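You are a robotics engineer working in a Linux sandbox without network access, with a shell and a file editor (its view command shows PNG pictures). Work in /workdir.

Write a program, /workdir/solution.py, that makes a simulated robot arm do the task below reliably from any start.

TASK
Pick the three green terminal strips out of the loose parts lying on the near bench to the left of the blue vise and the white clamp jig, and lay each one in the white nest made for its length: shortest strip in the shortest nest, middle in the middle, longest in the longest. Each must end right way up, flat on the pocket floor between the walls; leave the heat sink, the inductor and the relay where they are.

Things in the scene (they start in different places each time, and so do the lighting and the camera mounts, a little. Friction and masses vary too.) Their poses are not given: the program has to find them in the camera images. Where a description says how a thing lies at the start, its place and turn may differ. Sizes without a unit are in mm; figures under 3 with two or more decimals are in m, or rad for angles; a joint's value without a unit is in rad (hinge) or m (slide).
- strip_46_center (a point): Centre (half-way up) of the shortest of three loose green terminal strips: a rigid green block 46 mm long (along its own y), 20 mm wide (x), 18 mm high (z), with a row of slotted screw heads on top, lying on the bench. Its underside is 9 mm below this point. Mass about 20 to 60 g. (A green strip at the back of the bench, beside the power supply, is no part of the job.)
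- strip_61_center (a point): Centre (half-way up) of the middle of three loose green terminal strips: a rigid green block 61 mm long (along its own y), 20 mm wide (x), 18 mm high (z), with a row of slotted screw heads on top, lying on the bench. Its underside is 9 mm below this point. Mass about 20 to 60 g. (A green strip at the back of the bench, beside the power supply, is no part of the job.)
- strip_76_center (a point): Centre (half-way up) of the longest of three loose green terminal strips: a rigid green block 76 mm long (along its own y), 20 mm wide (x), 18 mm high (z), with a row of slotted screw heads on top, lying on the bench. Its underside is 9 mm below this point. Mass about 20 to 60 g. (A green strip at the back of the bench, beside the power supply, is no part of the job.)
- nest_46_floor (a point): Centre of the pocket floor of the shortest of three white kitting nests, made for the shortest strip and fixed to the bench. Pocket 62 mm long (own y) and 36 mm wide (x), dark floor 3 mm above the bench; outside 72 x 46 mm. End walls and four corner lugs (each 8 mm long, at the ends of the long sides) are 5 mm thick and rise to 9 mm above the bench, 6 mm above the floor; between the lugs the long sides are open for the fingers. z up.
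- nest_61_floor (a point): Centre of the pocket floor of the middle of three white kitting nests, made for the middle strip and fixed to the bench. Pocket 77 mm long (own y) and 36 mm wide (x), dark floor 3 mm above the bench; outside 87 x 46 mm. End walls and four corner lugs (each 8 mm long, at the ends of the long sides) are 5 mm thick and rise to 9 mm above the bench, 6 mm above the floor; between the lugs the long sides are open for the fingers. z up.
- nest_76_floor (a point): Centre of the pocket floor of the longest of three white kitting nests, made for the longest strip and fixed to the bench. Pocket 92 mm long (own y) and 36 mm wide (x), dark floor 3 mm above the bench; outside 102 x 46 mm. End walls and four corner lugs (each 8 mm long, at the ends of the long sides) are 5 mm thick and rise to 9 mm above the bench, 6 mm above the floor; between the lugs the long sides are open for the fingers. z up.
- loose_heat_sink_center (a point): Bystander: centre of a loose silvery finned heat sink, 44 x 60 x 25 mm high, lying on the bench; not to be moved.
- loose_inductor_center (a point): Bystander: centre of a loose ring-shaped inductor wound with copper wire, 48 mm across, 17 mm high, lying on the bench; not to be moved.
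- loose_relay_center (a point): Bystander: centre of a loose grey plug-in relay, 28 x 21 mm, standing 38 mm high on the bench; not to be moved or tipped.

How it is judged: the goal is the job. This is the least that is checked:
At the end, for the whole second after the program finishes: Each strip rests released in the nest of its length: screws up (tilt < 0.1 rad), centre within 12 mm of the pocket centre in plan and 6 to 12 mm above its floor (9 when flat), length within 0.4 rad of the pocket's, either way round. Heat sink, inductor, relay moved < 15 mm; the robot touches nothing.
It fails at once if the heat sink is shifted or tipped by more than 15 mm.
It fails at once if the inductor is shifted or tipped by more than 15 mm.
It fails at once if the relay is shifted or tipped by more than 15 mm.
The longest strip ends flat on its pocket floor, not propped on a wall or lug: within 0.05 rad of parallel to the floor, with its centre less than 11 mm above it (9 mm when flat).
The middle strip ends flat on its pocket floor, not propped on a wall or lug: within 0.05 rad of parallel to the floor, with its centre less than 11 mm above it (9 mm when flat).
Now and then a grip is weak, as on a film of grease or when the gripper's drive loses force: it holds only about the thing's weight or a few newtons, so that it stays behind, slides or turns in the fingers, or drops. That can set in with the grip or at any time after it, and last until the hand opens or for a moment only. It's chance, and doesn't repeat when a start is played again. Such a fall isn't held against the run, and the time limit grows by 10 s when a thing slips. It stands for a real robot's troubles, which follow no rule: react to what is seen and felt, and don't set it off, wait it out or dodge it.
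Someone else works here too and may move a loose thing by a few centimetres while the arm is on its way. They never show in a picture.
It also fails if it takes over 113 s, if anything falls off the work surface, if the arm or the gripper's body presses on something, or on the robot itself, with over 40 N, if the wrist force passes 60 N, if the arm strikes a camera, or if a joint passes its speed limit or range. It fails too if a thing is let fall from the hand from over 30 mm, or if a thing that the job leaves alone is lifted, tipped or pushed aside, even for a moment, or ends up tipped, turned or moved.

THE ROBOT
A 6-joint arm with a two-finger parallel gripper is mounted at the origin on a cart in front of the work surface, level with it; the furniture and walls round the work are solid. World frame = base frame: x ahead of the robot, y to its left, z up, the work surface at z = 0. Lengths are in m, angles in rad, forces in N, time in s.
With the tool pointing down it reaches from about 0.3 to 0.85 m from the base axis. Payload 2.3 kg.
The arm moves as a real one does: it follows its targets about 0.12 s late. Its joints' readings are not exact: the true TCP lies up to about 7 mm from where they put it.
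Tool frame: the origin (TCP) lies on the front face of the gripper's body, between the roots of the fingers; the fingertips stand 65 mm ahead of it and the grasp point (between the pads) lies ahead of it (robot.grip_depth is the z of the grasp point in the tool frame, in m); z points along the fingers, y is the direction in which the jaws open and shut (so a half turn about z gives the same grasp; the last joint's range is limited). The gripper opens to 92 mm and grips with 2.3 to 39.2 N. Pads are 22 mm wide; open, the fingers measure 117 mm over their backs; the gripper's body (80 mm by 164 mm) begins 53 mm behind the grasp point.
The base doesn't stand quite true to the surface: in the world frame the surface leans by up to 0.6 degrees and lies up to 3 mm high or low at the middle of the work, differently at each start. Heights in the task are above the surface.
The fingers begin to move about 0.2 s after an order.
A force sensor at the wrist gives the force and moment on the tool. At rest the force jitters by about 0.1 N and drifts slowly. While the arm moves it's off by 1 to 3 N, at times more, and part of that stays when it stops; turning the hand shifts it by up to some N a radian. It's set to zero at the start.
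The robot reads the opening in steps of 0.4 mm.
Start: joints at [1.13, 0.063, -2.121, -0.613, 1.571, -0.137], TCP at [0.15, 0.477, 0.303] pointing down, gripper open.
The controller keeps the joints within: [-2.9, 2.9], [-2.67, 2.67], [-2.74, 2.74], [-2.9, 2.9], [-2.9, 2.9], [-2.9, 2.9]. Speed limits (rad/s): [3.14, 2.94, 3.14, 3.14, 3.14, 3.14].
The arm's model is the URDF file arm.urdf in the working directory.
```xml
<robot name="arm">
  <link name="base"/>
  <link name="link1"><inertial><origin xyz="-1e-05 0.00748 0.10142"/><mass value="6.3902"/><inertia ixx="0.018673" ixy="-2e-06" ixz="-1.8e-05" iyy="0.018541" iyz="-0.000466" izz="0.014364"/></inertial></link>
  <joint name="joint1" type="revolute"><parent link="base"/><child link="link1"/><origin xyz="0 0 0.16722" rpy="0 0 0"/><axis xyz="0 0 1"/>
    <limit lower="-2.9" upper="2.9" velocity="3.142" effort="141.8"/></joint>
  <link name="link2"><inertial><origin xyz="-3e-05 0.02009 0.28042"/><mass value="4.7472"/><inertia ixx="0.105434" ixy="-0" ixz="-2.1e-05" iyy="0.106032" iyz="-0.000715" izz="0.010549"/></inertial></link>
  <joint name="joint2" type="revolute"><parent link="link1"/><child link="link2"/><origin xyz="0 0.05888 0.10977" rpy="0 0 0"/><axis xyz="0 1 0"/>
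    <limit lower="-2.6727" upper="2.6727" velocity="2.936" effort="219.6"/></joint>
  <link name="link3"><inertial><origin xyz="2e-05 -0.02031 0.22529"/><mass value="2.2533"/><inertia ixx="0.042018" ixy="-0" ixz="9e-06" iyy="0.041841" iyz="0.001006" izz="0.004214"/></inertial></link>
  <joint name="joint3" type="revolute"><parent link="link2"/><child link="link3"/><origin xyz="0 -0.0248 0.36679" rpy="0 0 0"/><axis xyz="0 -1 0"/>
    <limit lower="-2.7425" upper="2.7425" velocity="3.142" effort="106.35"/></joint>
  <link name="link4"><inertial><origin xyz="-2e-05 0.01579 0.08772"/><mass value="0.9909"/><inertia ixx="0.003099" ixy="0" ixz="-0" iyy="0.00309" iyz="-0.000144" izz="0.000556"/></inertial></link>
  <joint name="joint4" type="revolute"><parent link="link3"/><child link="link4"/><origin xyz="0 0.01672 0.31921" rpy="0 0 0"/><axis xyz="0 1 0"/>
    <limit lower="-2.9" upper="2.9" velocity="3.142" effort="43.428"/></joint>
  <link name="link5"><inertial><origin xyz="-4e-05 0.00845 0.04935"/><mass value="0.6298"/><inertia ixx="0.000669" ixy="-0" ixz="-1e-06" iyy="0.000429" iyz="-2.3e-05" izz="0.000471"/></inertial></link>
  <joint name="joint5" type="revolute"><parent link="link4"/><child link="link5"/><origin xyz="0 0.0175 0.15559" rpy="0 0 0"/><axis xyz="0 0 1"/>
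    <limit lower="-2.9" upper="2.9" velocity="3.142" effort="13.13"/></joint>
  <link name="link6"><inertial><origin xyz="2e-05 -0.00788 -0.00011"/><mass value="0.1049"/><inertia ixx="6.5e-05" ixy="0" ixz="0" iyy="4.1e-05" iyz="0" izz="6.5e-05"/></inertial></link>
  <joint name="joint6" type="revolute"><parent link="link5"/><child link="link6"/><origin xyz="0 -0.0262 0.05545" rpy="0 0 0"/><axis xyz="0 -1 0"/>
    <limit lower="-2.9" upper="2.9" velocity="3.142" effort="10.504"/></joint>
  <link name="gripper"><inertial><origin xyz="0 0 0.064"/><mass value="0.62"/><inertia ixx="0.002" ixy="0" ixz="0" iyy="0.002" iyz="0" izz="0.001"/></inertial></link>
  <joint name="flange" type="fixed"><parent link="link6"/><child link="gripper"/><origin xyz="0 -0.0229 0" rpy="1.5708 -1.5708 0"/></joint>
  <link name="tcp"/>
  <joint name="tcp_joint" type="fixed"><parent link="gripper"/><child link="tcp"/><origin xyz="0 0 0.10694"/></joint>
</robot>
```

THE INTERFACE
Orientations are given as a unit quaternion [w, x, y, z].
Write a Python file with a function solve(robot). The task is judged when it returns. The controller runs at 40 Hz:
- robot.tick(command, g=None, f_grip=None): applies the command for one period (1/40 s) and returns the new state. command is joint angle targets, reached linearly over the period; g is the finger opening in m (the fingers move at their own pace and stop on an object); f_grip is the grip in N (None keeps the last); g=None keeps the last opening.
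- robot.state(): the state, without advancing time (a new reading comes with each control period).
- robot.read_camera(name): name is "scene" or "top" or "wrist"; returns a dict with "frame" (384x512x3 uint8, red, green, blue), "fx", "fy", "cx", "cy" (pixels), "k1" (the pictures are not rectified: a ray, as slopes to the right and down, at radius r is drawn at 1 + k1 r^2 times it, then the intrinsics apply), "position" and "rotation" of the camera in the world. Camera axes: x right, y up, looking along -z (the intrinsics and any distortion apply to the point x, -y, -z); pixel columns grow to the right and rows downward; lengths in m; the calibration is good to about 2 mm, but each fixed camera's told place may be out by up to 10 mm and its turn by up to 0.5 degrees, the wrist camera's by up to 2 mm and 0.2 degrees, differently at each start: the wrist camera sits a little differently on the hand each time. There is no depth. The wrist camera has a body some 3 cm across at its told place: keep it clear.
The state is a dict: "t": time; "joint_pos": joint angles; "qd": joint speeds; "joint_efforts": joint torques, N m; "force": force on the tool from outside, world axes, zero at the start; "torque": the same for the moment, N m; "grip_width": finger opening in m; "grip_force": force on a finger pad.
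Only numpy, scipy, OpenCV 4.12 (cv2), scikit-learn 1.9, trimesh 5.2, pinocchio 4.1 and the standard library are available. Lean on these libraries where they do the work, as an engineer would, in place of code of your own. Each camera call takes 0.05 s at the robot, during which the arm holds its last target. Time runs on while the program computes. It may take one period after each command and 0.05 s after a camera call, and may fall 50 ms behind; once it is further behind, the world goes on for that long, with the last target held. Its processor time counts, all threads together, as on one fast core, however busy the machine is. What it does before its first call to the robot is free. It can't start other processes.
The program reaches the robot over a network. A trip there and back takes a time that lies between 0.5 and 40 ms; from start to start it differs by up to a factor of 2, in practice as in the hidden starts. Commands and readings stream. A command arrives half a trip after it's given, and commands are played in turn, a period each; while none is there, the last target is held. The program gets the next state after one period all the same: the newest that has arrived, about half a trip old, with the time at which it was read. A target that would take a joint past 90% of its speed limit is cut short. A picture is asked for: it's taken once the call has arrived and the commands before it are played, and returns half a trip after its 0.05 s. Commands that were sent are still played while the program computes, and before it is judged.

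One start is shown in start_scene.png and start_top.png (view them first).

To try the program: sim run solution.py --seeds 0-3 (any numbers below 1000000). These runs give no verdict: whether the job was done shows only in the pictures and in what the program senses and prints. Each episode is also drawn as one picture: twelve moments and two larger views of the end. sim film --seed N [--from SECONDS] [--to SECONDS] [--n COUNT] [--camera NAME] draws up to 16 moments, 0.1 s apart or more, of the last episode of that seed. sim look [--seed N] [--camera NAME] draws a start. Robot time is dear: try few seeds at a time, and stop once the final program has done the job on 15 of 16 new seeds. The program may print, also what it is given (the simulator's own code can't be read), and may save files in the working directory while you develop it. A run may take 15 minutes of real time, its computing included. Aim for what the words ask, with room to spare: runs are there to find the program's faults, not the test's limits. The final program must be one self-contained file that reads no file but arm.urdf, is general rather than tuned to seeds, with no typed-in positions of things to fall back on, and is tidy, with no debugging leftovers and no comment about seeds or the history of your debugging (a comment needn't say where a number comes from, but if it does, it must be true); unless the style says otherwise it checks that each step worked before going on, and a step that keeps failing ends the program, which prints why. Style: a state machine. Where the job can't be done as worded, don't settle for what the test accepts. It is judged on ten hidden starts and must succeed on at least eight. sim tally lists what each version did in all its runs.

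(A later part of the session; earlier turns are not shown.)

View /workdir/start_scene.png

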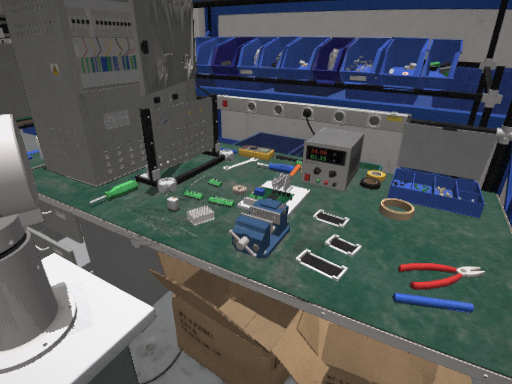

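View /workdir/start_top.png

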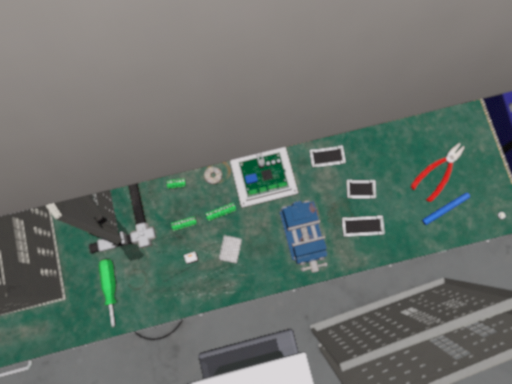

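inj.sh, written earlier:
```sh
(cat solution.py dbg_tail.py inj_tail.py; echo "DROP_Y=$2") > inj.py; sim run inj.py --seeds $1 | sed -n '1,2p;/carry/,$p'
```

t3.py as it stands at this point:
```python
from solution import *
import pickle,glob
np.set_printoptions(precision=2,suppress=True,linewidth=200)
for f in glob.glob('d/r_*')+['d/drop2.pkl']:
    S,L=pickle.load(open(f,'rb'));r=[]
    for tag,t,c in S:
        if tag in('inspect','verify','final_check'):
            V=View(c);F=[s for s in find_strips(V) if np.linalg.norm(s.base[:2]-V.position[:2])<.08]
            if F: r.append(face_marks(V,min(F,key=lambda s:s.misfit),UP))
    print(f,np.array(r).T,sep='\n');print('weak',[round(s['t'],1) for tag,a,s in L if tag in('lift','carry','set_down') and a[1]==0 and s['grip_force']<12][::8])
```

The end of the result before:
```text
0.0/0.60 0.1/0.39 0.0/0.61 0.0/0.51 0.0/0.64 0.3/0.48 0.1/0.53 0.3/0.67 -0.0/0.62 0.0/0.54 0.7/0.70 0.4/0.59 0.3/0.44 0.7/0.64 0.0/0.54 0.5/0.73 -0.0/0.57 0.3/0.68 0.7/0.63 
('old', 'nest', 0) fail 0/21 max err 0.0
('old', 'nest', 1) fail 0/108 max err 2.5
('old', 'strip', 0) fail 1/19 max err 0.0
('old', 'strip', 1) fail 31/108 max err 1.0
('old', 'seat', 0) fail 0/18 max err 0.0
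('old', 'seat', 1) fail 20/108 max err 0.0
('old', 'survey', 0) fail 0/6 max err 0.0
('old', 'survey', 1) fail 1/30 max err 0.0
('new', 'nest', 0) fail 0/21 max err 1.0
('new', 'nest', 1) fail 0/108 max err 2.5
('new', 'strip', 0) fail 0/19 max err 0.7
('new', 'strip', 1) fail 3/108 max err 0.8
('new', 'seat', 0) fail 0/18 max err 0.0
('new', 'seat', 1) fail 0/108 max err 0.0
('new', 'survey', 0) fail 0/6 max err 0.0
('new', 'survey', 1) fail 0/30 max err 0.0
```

```bash
cd /workdir; sed -i "s/glob.glob('d\/r_\*')+\['d\/drop2.pkl'\]/['d\/roll1.pkl','d\/r_51658.pkl','d\/r_8282.pkl']/" t3.py; python t3.py | grep -v weak; sim run solution.py --seeds 2000; sed -i '/_choose/d' inj_tail.py; sh inj.sh 13 -0.25 | grep -v '^           \|^      \['
```

```text
d/roll1.pkl
[[0.22 0.22 0.21 0.22 0.   0.   0.   0.01 0.   0.   0.   0.   0.35 0.32 0.35 0.32 0.32]
 [1.07 1.05 1.07 0.81 0.   0.   0.   0.   0.   0.   0.   0.   0.2  0.18 0.19 0.16 0.14]]
d/r_51658.pkl
[[0.22 0.21 0.22 0.22 0.   0.   0.   0.   0.   0.   0.   0.   0.33 0.33 0.22 0.21 0.21 0.23 0.21]
 [1.22 1.05 0.89 1.02 0.   0.   0.   0.   0.   0.   0.   0.   0.17 0.19 0.86 1.01 1.   1.   1.1 ]]
d/r_8282.pkl
[[0.22 0.23 0.   0.   0.   0.   0.29 0.27 0.21 0.22 0.2  0.23 0.21]
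 [1.24 1.04 0.   0.   0.   0.   0.33 0.25 1.07 1.17 1.04 1.03 1.05]]
seed 2000: ran (69.75 s, 0.24 s of it while the program computed)
  peaks (forces smoothed over 0.04 s; joint_speed as a share of its limit): {'wrist_N': 8.99, 'joint_speed': 0.66}; upsets: ['strip_46 was moved 18 mm at 1.6 s']
  printed:
     26.5 s  61 mm strip: seated
     34.2 s  46 mm strip: the grip is weak, or it slipped as it was lifted
     36.5 s  46 mm strip: it has moved
     49.6 s  46 mm strip: seated
     65.4 s  76 mm strip: seated
     68.4 s  done: all three strips are seated
seed 2000 drawn, picture: /workdir/pics/film_39_2000.png
1 run
seed 13: ran (112.32 s, 0.05 s of it while the program computed)
  peaks (forces smoothed over 0.04 s; joint_speed as a share of its limit): {'wrist_N': 4.85, 'joint_speed': 0.73}; upsets: ['strip_46 was moved 32 mm at 1.6 s']
     23.4 s  61 mm strip: it dropped out of the fingers
     40.5 s  61 mm strip: it isn't screws up; rolling it over
     63.8 s  61 mm strip: the grip is weak, or it slipped as it was lifted
     78.5 s  61 mm strip: seated
     93.4 s  46 mm strip: seated
    108.0 s  76 mm strip: seated
    111.0 s  done: all three strips are seated
    d/r_8282.pkl
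seed 13 drawn, picture: /workdir/pics/film_40_13.png
1 run
```

```bash
cd /workdir; sim run solution.py --seeds 3000-3007 | tee f1.txt | grep -v 'drawn\|: seated'
```

```text
seed 3000: ran (62.43 s)
  peaks (forces smoothed over 0.04 s; joint_speed as a share of its limit): {'wrist_N': 6.23, 'joint_speed': 0.64}; upsets: ['strip_46 was moved 17 mm at 13.6 s']
  printed:
     14.7 s  46 mm strip: it has moved
     61.1 s  done: all three strips are seated
seed 3001: ran (59.16 s)
  peaks (forces smoothed over 0.04 s; joint_speed as a share of its limit): {'wrist_N': 3.78, 'joint_speed': 0.66}
  printed:
     57.9 s  done: all three strips are seated
seed 3002: ran (58.4 s)
  peaks (forces smoothed over 0.04 s; joint_speed as a share of its limit): {'wrist_N': 4.63, 'joint_speed': 0.65}
  printed:
     57.1 s  done: all three strips are seated
seed 3003: ran (70.76 s, 0.16 s of it while the program computed)
  peaks (forces smoothed over 0.04 s; joint_speed as a share of its limit): {'wrist_N': 6.51, 'joint_speed': 0.68}
  printed:
     10.7 s  a nest can't be made out from close up
     36.6 s  46 mm strip: the grip is weak, or it slipped as it was lifted
     69.5 s  done: all three strips are seated
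seed 3004: ran (59.27 s)
  peaks (forces smoothed over 0.04 s; joint_speed as a share of its limit): {'wrist_N': 6.11, 'joint_speed': 0.66}
  printed:
     58.0 s  done: all three strips are seated
seed 3005: ran (61.43 s)
  peaks (forces smoothed over 0.04 s; joint_speed as a share of its limit): {'wrist_N': 5.47, 'joint_speed': 0.66}; upsets: ['strip_46 was moved 35 mm at 27.7 s']
  printed:
     28.7 s  46 mm strip: it has moved
     60.1 s  done: all three strips are seated
seed 3006: ran (60.95 s)
  peaks (forces smoothed over 0.04 s; joint_speed as a share of its limit): {'wrist_N': 4.52, 'joint_speed': 0.69}; upsets: ['strip_46 was moved 27 mm at 13.3 s']
  printed:
     43.5 s  46 mm strip: it has moved
     59.6 s  done: all three strips are seated
seed 3007: ran (60.09 s)
  peaks (forces smoothed over 0.04 s; joint_speed as a share of its limit): {'wrist_N': 4.73, 'joint_speed': 0.65}; upsets: ['strip_46 was moved 22 mm at 13.6 s']
  printed:
     28.2 s  46 mm strip: it has moved
     58.8 s  done: all three strips are seated
8 run
```

```bash
cd /workdir; sim run solution.py --seeds 3008-3015 | tee f2.txt | grep -v 'drawn\|: seated'
python - <<'E'
import cv2,numpy as np,re
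for n,f in(('m.png','f1.txt'),('m2.png','f2.txt')):
    I=[cv2.resize(cv2.imread(p)[675:],(1000,375),interpolation=cv2.INTER_AREA) for p in re.findall(r'picture: (\S+)',open(f).read())]
    cv2.imwrite(n,np.vstack([np.hstack(I[i:i+2]) for i in range(0,8,2)]))
E
```

View /workdir/m.png

View /workdir/m2.png

```text
seed 3008: ran (60.95 s)
  peaks (forces smoothed over 0.04 s; joint_speed as a share of its limit): {'wrist_N': 4.88, 'joint_speed': 0.68}; upsets: ['strip_46 was moved 26 mm at 13.5 s']
  printed:
     28.6 s  46 mm strip: it has moved
     59.6 s  done: all three strips are seated
seed 3009: ran (59.46 s)
  peaks (forces smoothed over 0.04 s; joint_speed as a share of its limit): {'wrist_N': 5.3, 'joint_speed': 0.66}; upsets: ['strip_46 was moved 21 mm at 2.9 s']
  printed:
     58.1 s  done: all three strips are seated
seed 3010: ran (83.84 s)
  peaks (forces smoothed over 0.04 s; joint_speed as a share of its limit): {'wrist_N': 15.78, 'joint_speed': 0.69}; upsets: ['strip_46 was moved 18 mm at 1.5 s']
  printed:
     35.1 s  46 mm strip: the grip is weak, or it slipped as it was lifted
     38.5 s  46 mm strip: there is no room to grip it
     82.5 s  done: all three strips are seated
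seed 3011: ran (61.73 s)
  peaks (forces smoothed over 0.04 s; joint_speed as a share of its limit): {'wrist_N': 4.81, 'joint_speed': 0.69}; upsets: ['strip_46 was moved 27 mm at 3.2 s']
  printed:
     60.4 s  done: all three strips are seated
seed 3012: ran (59.78 s)
  peaks (forces smoothed over 0.04 s; joint_speed as a share of its limit): {'wrist_N': 4.56, 'joint_speed': 0.65}
  printed:
     58.5 s  done: all three strips are seated
seed 3013: ran (74.14 s, 0.33 s of it while the program computed)
  peaks (forces smoothed over 0.04 s; joint_speed as a share of its limit): {'wrist_N': 5.33, 'joint_speed': 0.69}
  printed:
     12.4 s  61 mm strip: there is no room to grip it
     22.9 s  61 mm strip: it has shifted in the fingers
     72.8 s  done: all three strips are seated
seed 3014: ran (59.09 s)
  peaks (forces smoothed over 0.04 s; joint_speed as a share of its limit): {'wrist_N': 5.18, 'joint_speed': 0.66}; upsets: ['strip_46 was moved 22 mm at 2.9 s']
  printed:
     27.6 s  46 mm strip: it has moved
     57.8 s  done: all three strips are seated
seed 3015: ran (69.39 s, 0.53 s of it while the program computed)
  peaks (forces smoothed over 0.04 s; joint_speed as a share of its limit): {'wrist_N': 4.2, 'joint_speed': 0.66}; upsets: ['strip_46 was moved 17 mm at 2.8 s']
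  printed:
     20.9 s  76 mm strip: the grip is weak, or it slipped as it was lifted
     68.1 s  done: all three strips are seated
8 run
```

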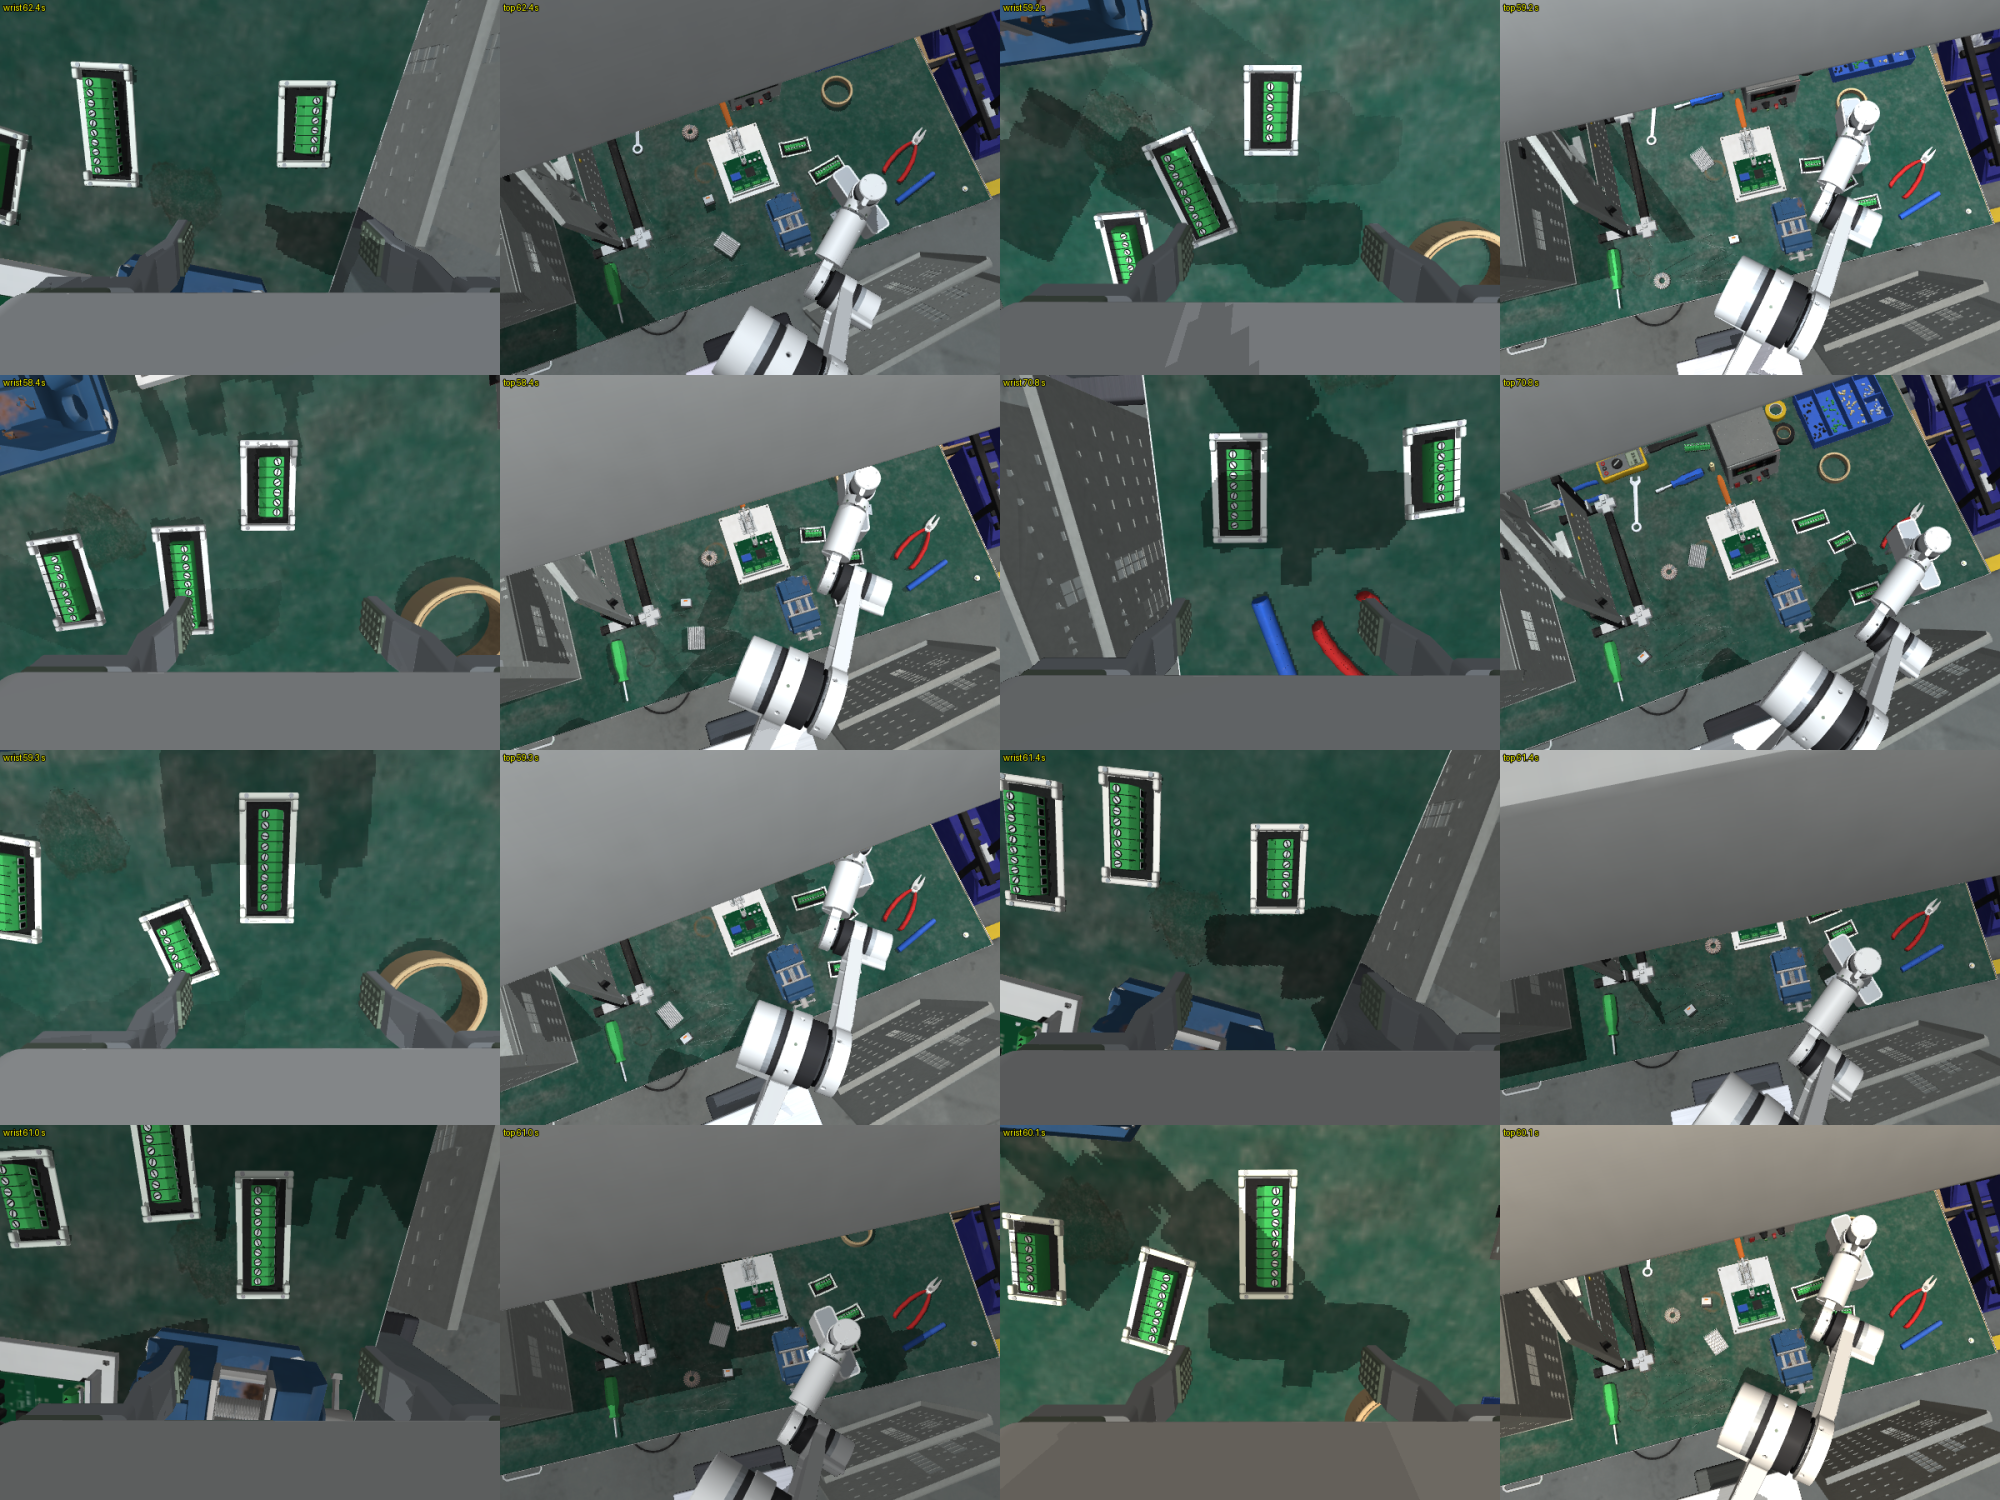

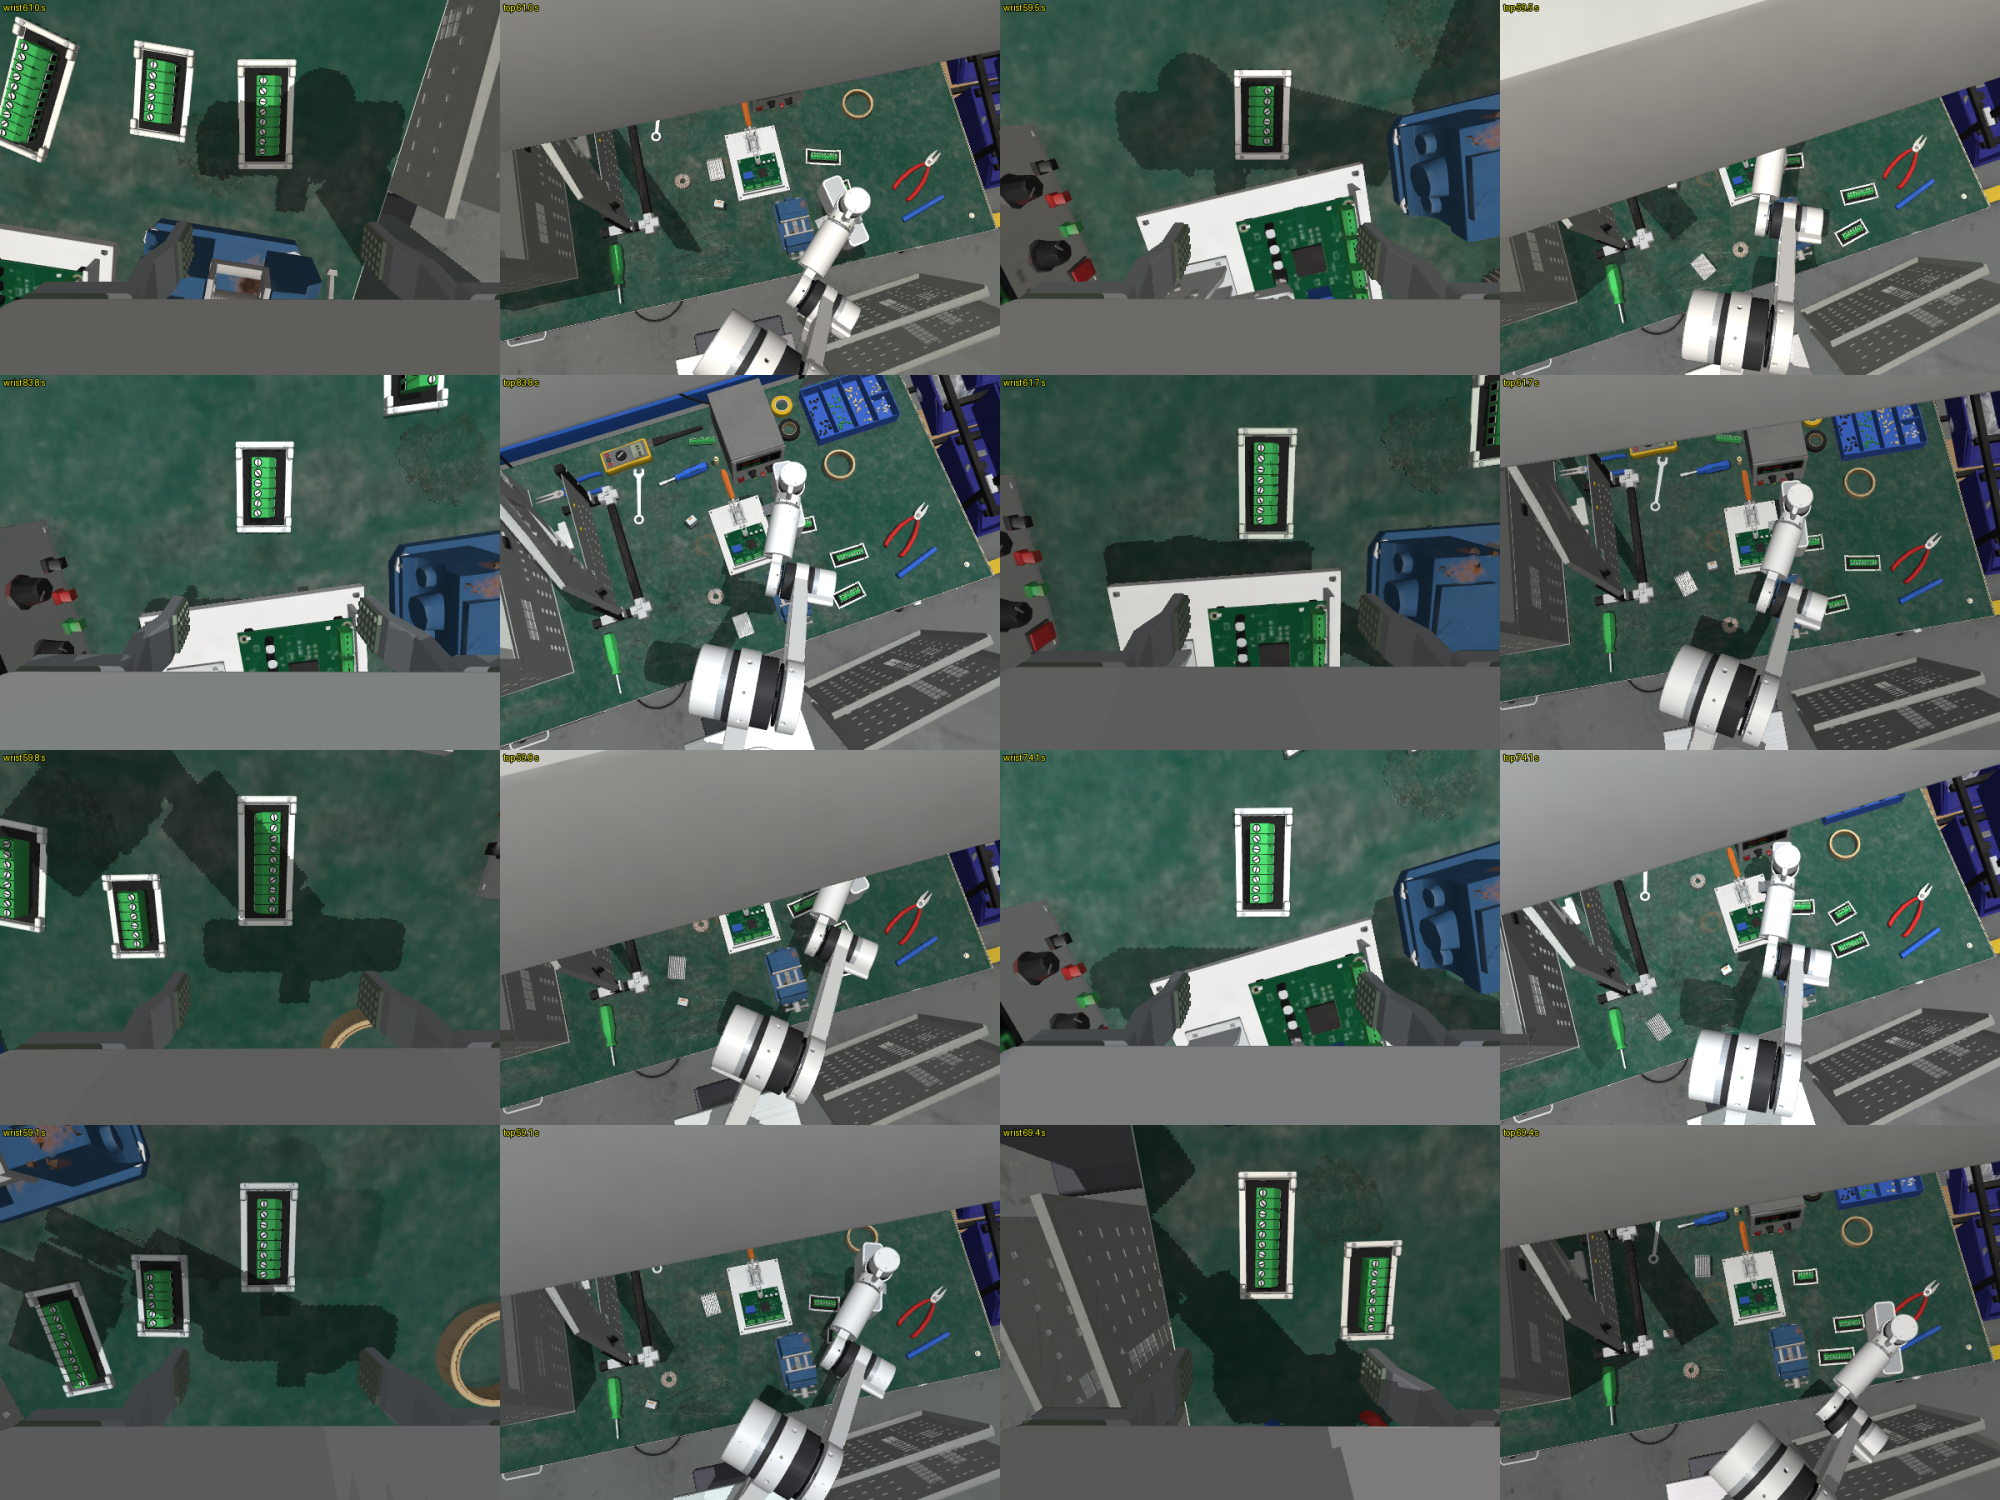

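```bash
cd /workdir; for s in $(seq 3000 3015); do sim film --seed $s --n 2 --camera scene | awk '{print $2}'; done > parts.txt; python - <<'E'
import cv2,numpy as np
out=[]
for p in open('parts.txt').read().split():
    im=cv2.imread(p);h=im.shape[0];w=h*4//3;a,b=im[:,:w],im[:,w:2*w];c=lambda x:cv2.resize(x[int(.38*h):int(.68*h),int(.22*w):int(.55*w)],(330,225),interpolation=2)
    out.append(np.hstack([c(a),c(b),c(cv2.convertScaleAbs(cv2.absdiff(a,b),alpha=3))]))
print(im.shape);cv2.imwrite('m.png',np.vstack([np.hstack(out[i:i+2]) for i in range(0,16,2)]))
E
sim tally; grep -n -i 'seed\|debug\|pickle\|open(' solution.py; wc -l solution.py
```

View /workdir/m.png

```text
(450, 1200, 3)
versions 1-6: 11 runs
version 7, inj.py: 1 runs, on seeds 10; peak wrist force 19 N, highest fall 70 mm, largest shift of a thing to be left alone 0 mm
version 8, inj.py: 1 runs, on seeds 10; peak wrist force 4 N, highest fall 1 mm, largest shift of a thing to be left alone 0 mm
version 9, inj.py: 1 runs, on seeds 11; peak wrist force 6 N, highest fall 1 mm, largest shift of a thing to be left alone 0 mm
version 10, inj.py: 1 runs, on seeds 13; peak wrist force 6 N, highest fall 29 mm, largest shift of a thing to be left alone 0 mm
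version 11, inj.py: 1 runs, on seeds 14; peak wrist force 2 N, highest fall 5 mm, largest shift of a thing to be left alone 0 mm
version 12, dbg.py: 4 runs, on seeds 3,19-20,32; peak wrist force 6 N, highest fall 0 mm, largest shift of a thing to be left alone 0 mm
version 13, solution.py: 8 runs, on seeds 1000-1007; peak wrist force 63 N, highest fall 0 mm, largest shift of a thing to be left alone 0 mm
version 14, inj.py: 1 runs, on seeds 1005; peak wrist force 8 N, highest fall 6 mm, largest shift of a thing to be left alone 0 mm
version 15, solution.py: 8 runs, on seeds 2000-2007; peak wrist force 62 N, highest fall 0 mm, largest shift of a thing to be left alone 0 mm
version 16, dbg.py: 1 runs, on seeds 2000; peak wrist force 62 N, highest fall 0 mm, largest shift of a thing to be left alone 0 mm
version 17, solution.py as it stands: 17 runs, on seeds 2000,3000-3015; peak wrist force 16 N, highest fall 0 mm, largest shift of a thing to be left alone 0 mm
version 18, inj.py: 1 runs, on seeds 13; peak wrist force 5 N, highest fall 28 mm, largest shift of a thing to be left alone 0 mm
1107 solution.py
```

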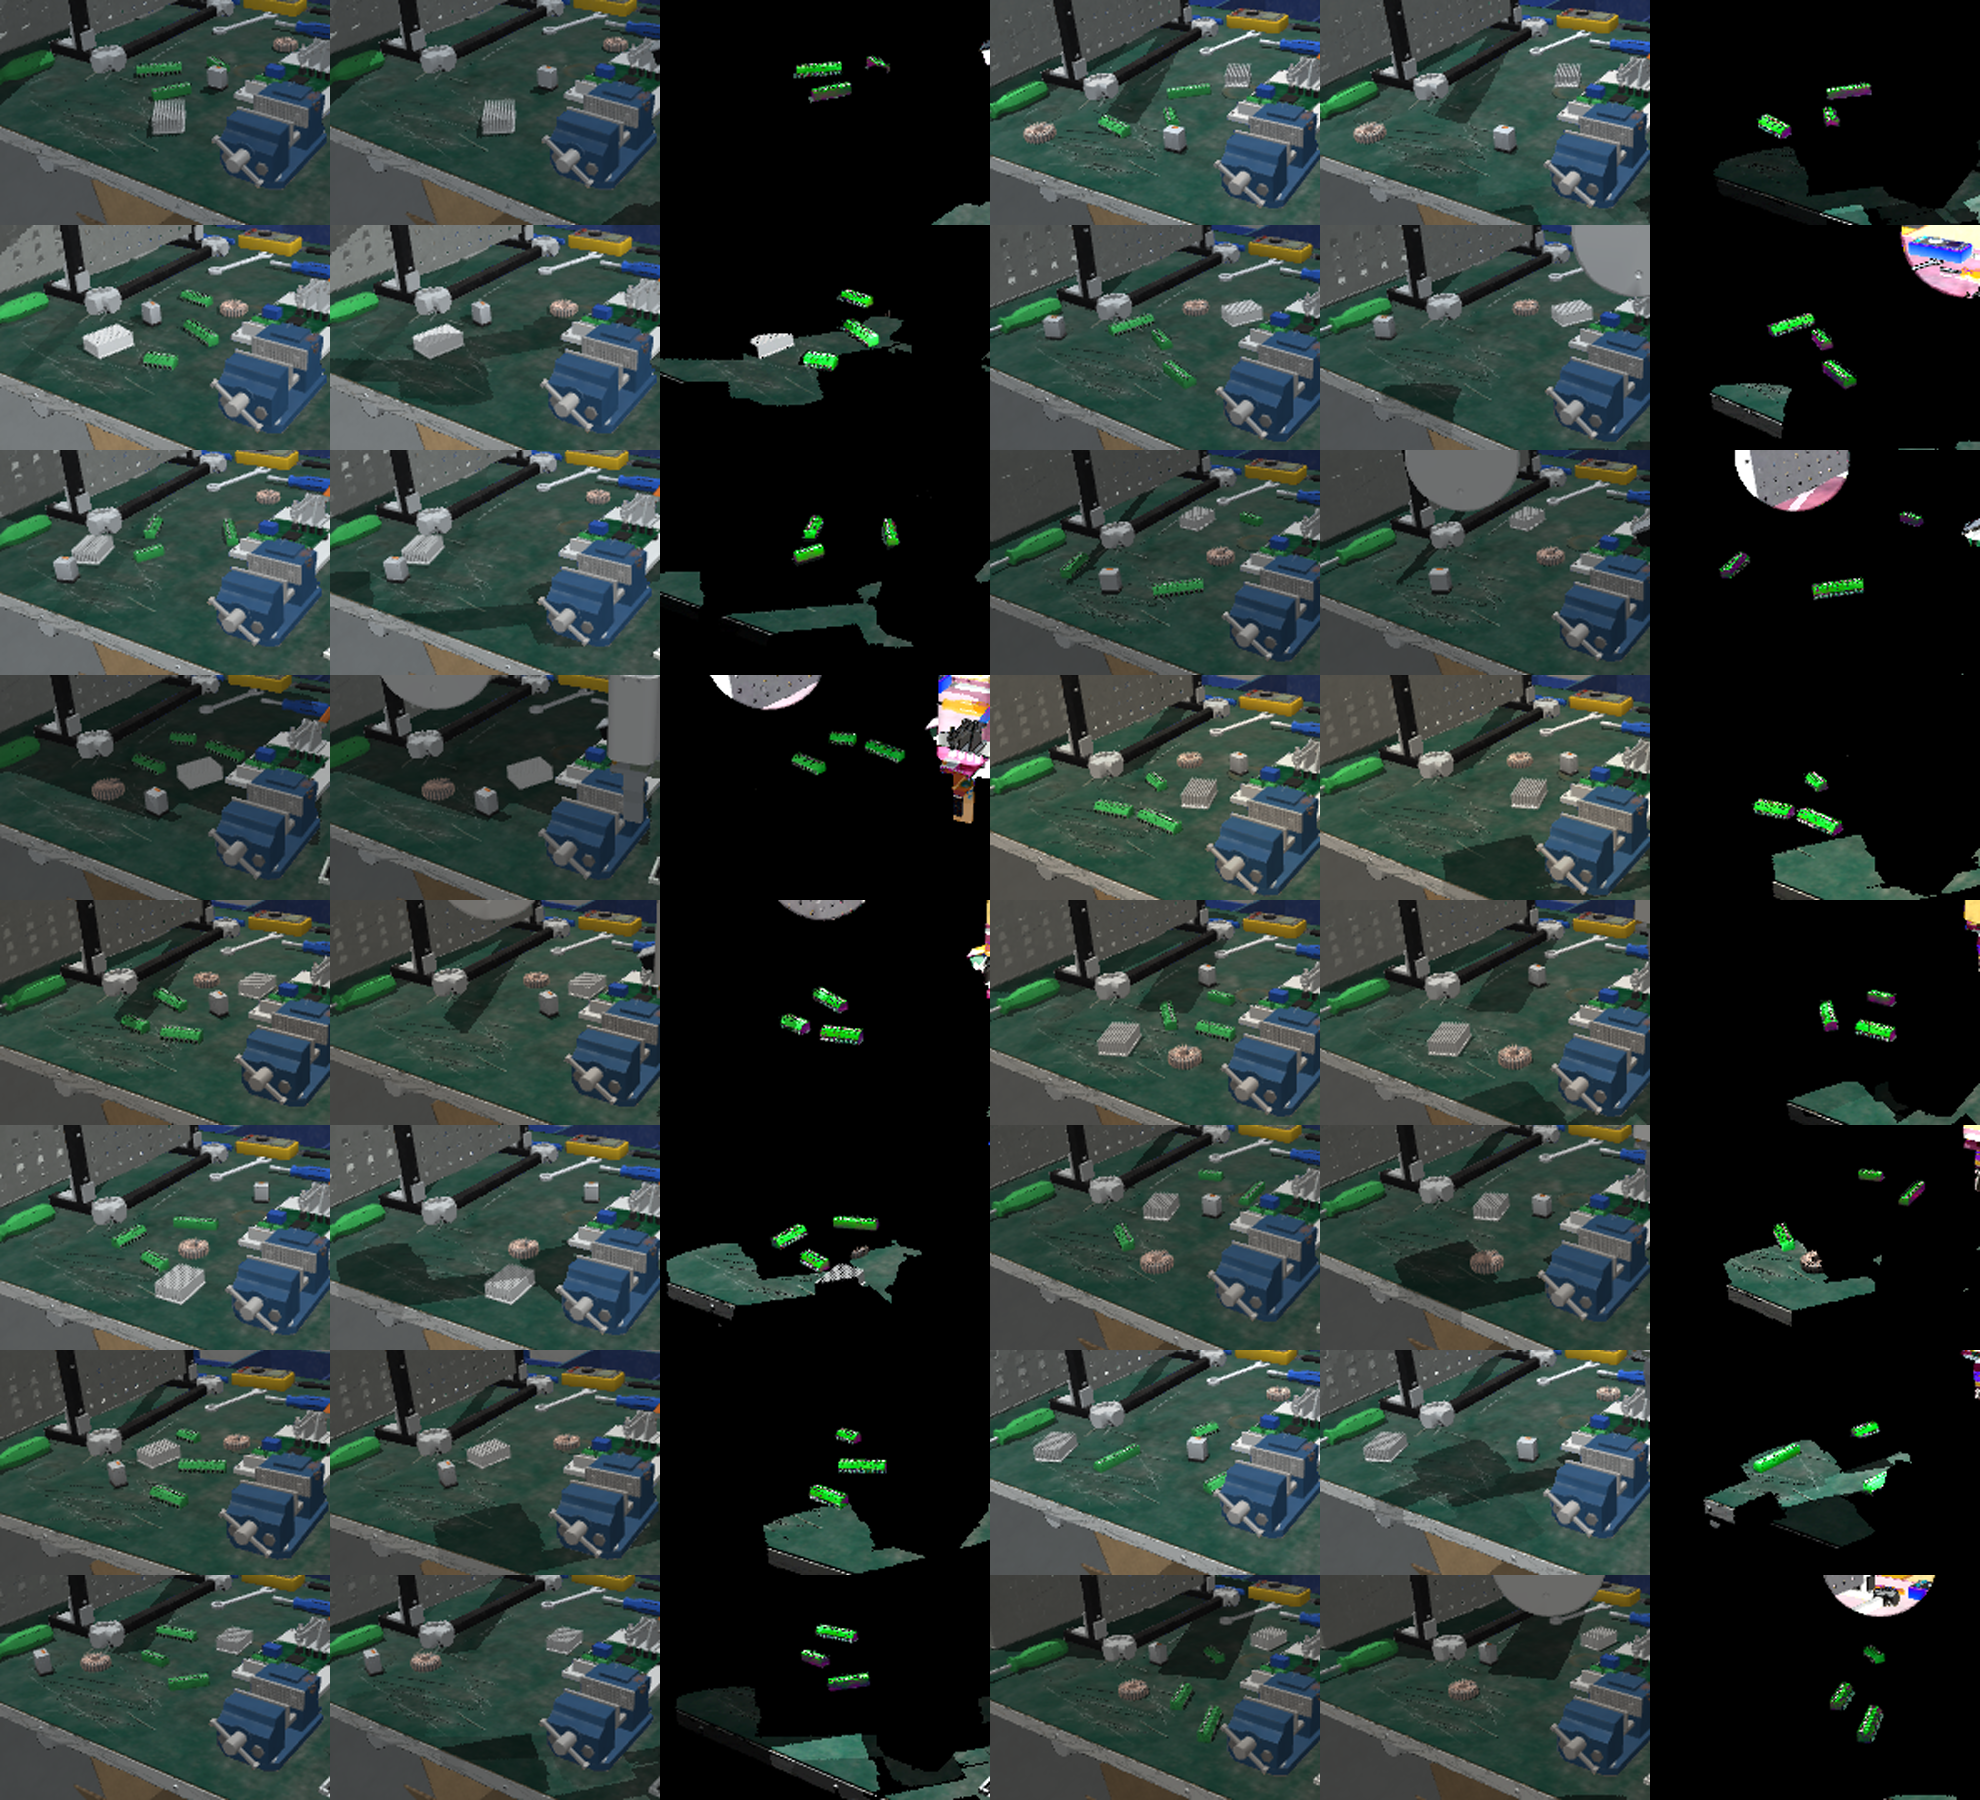

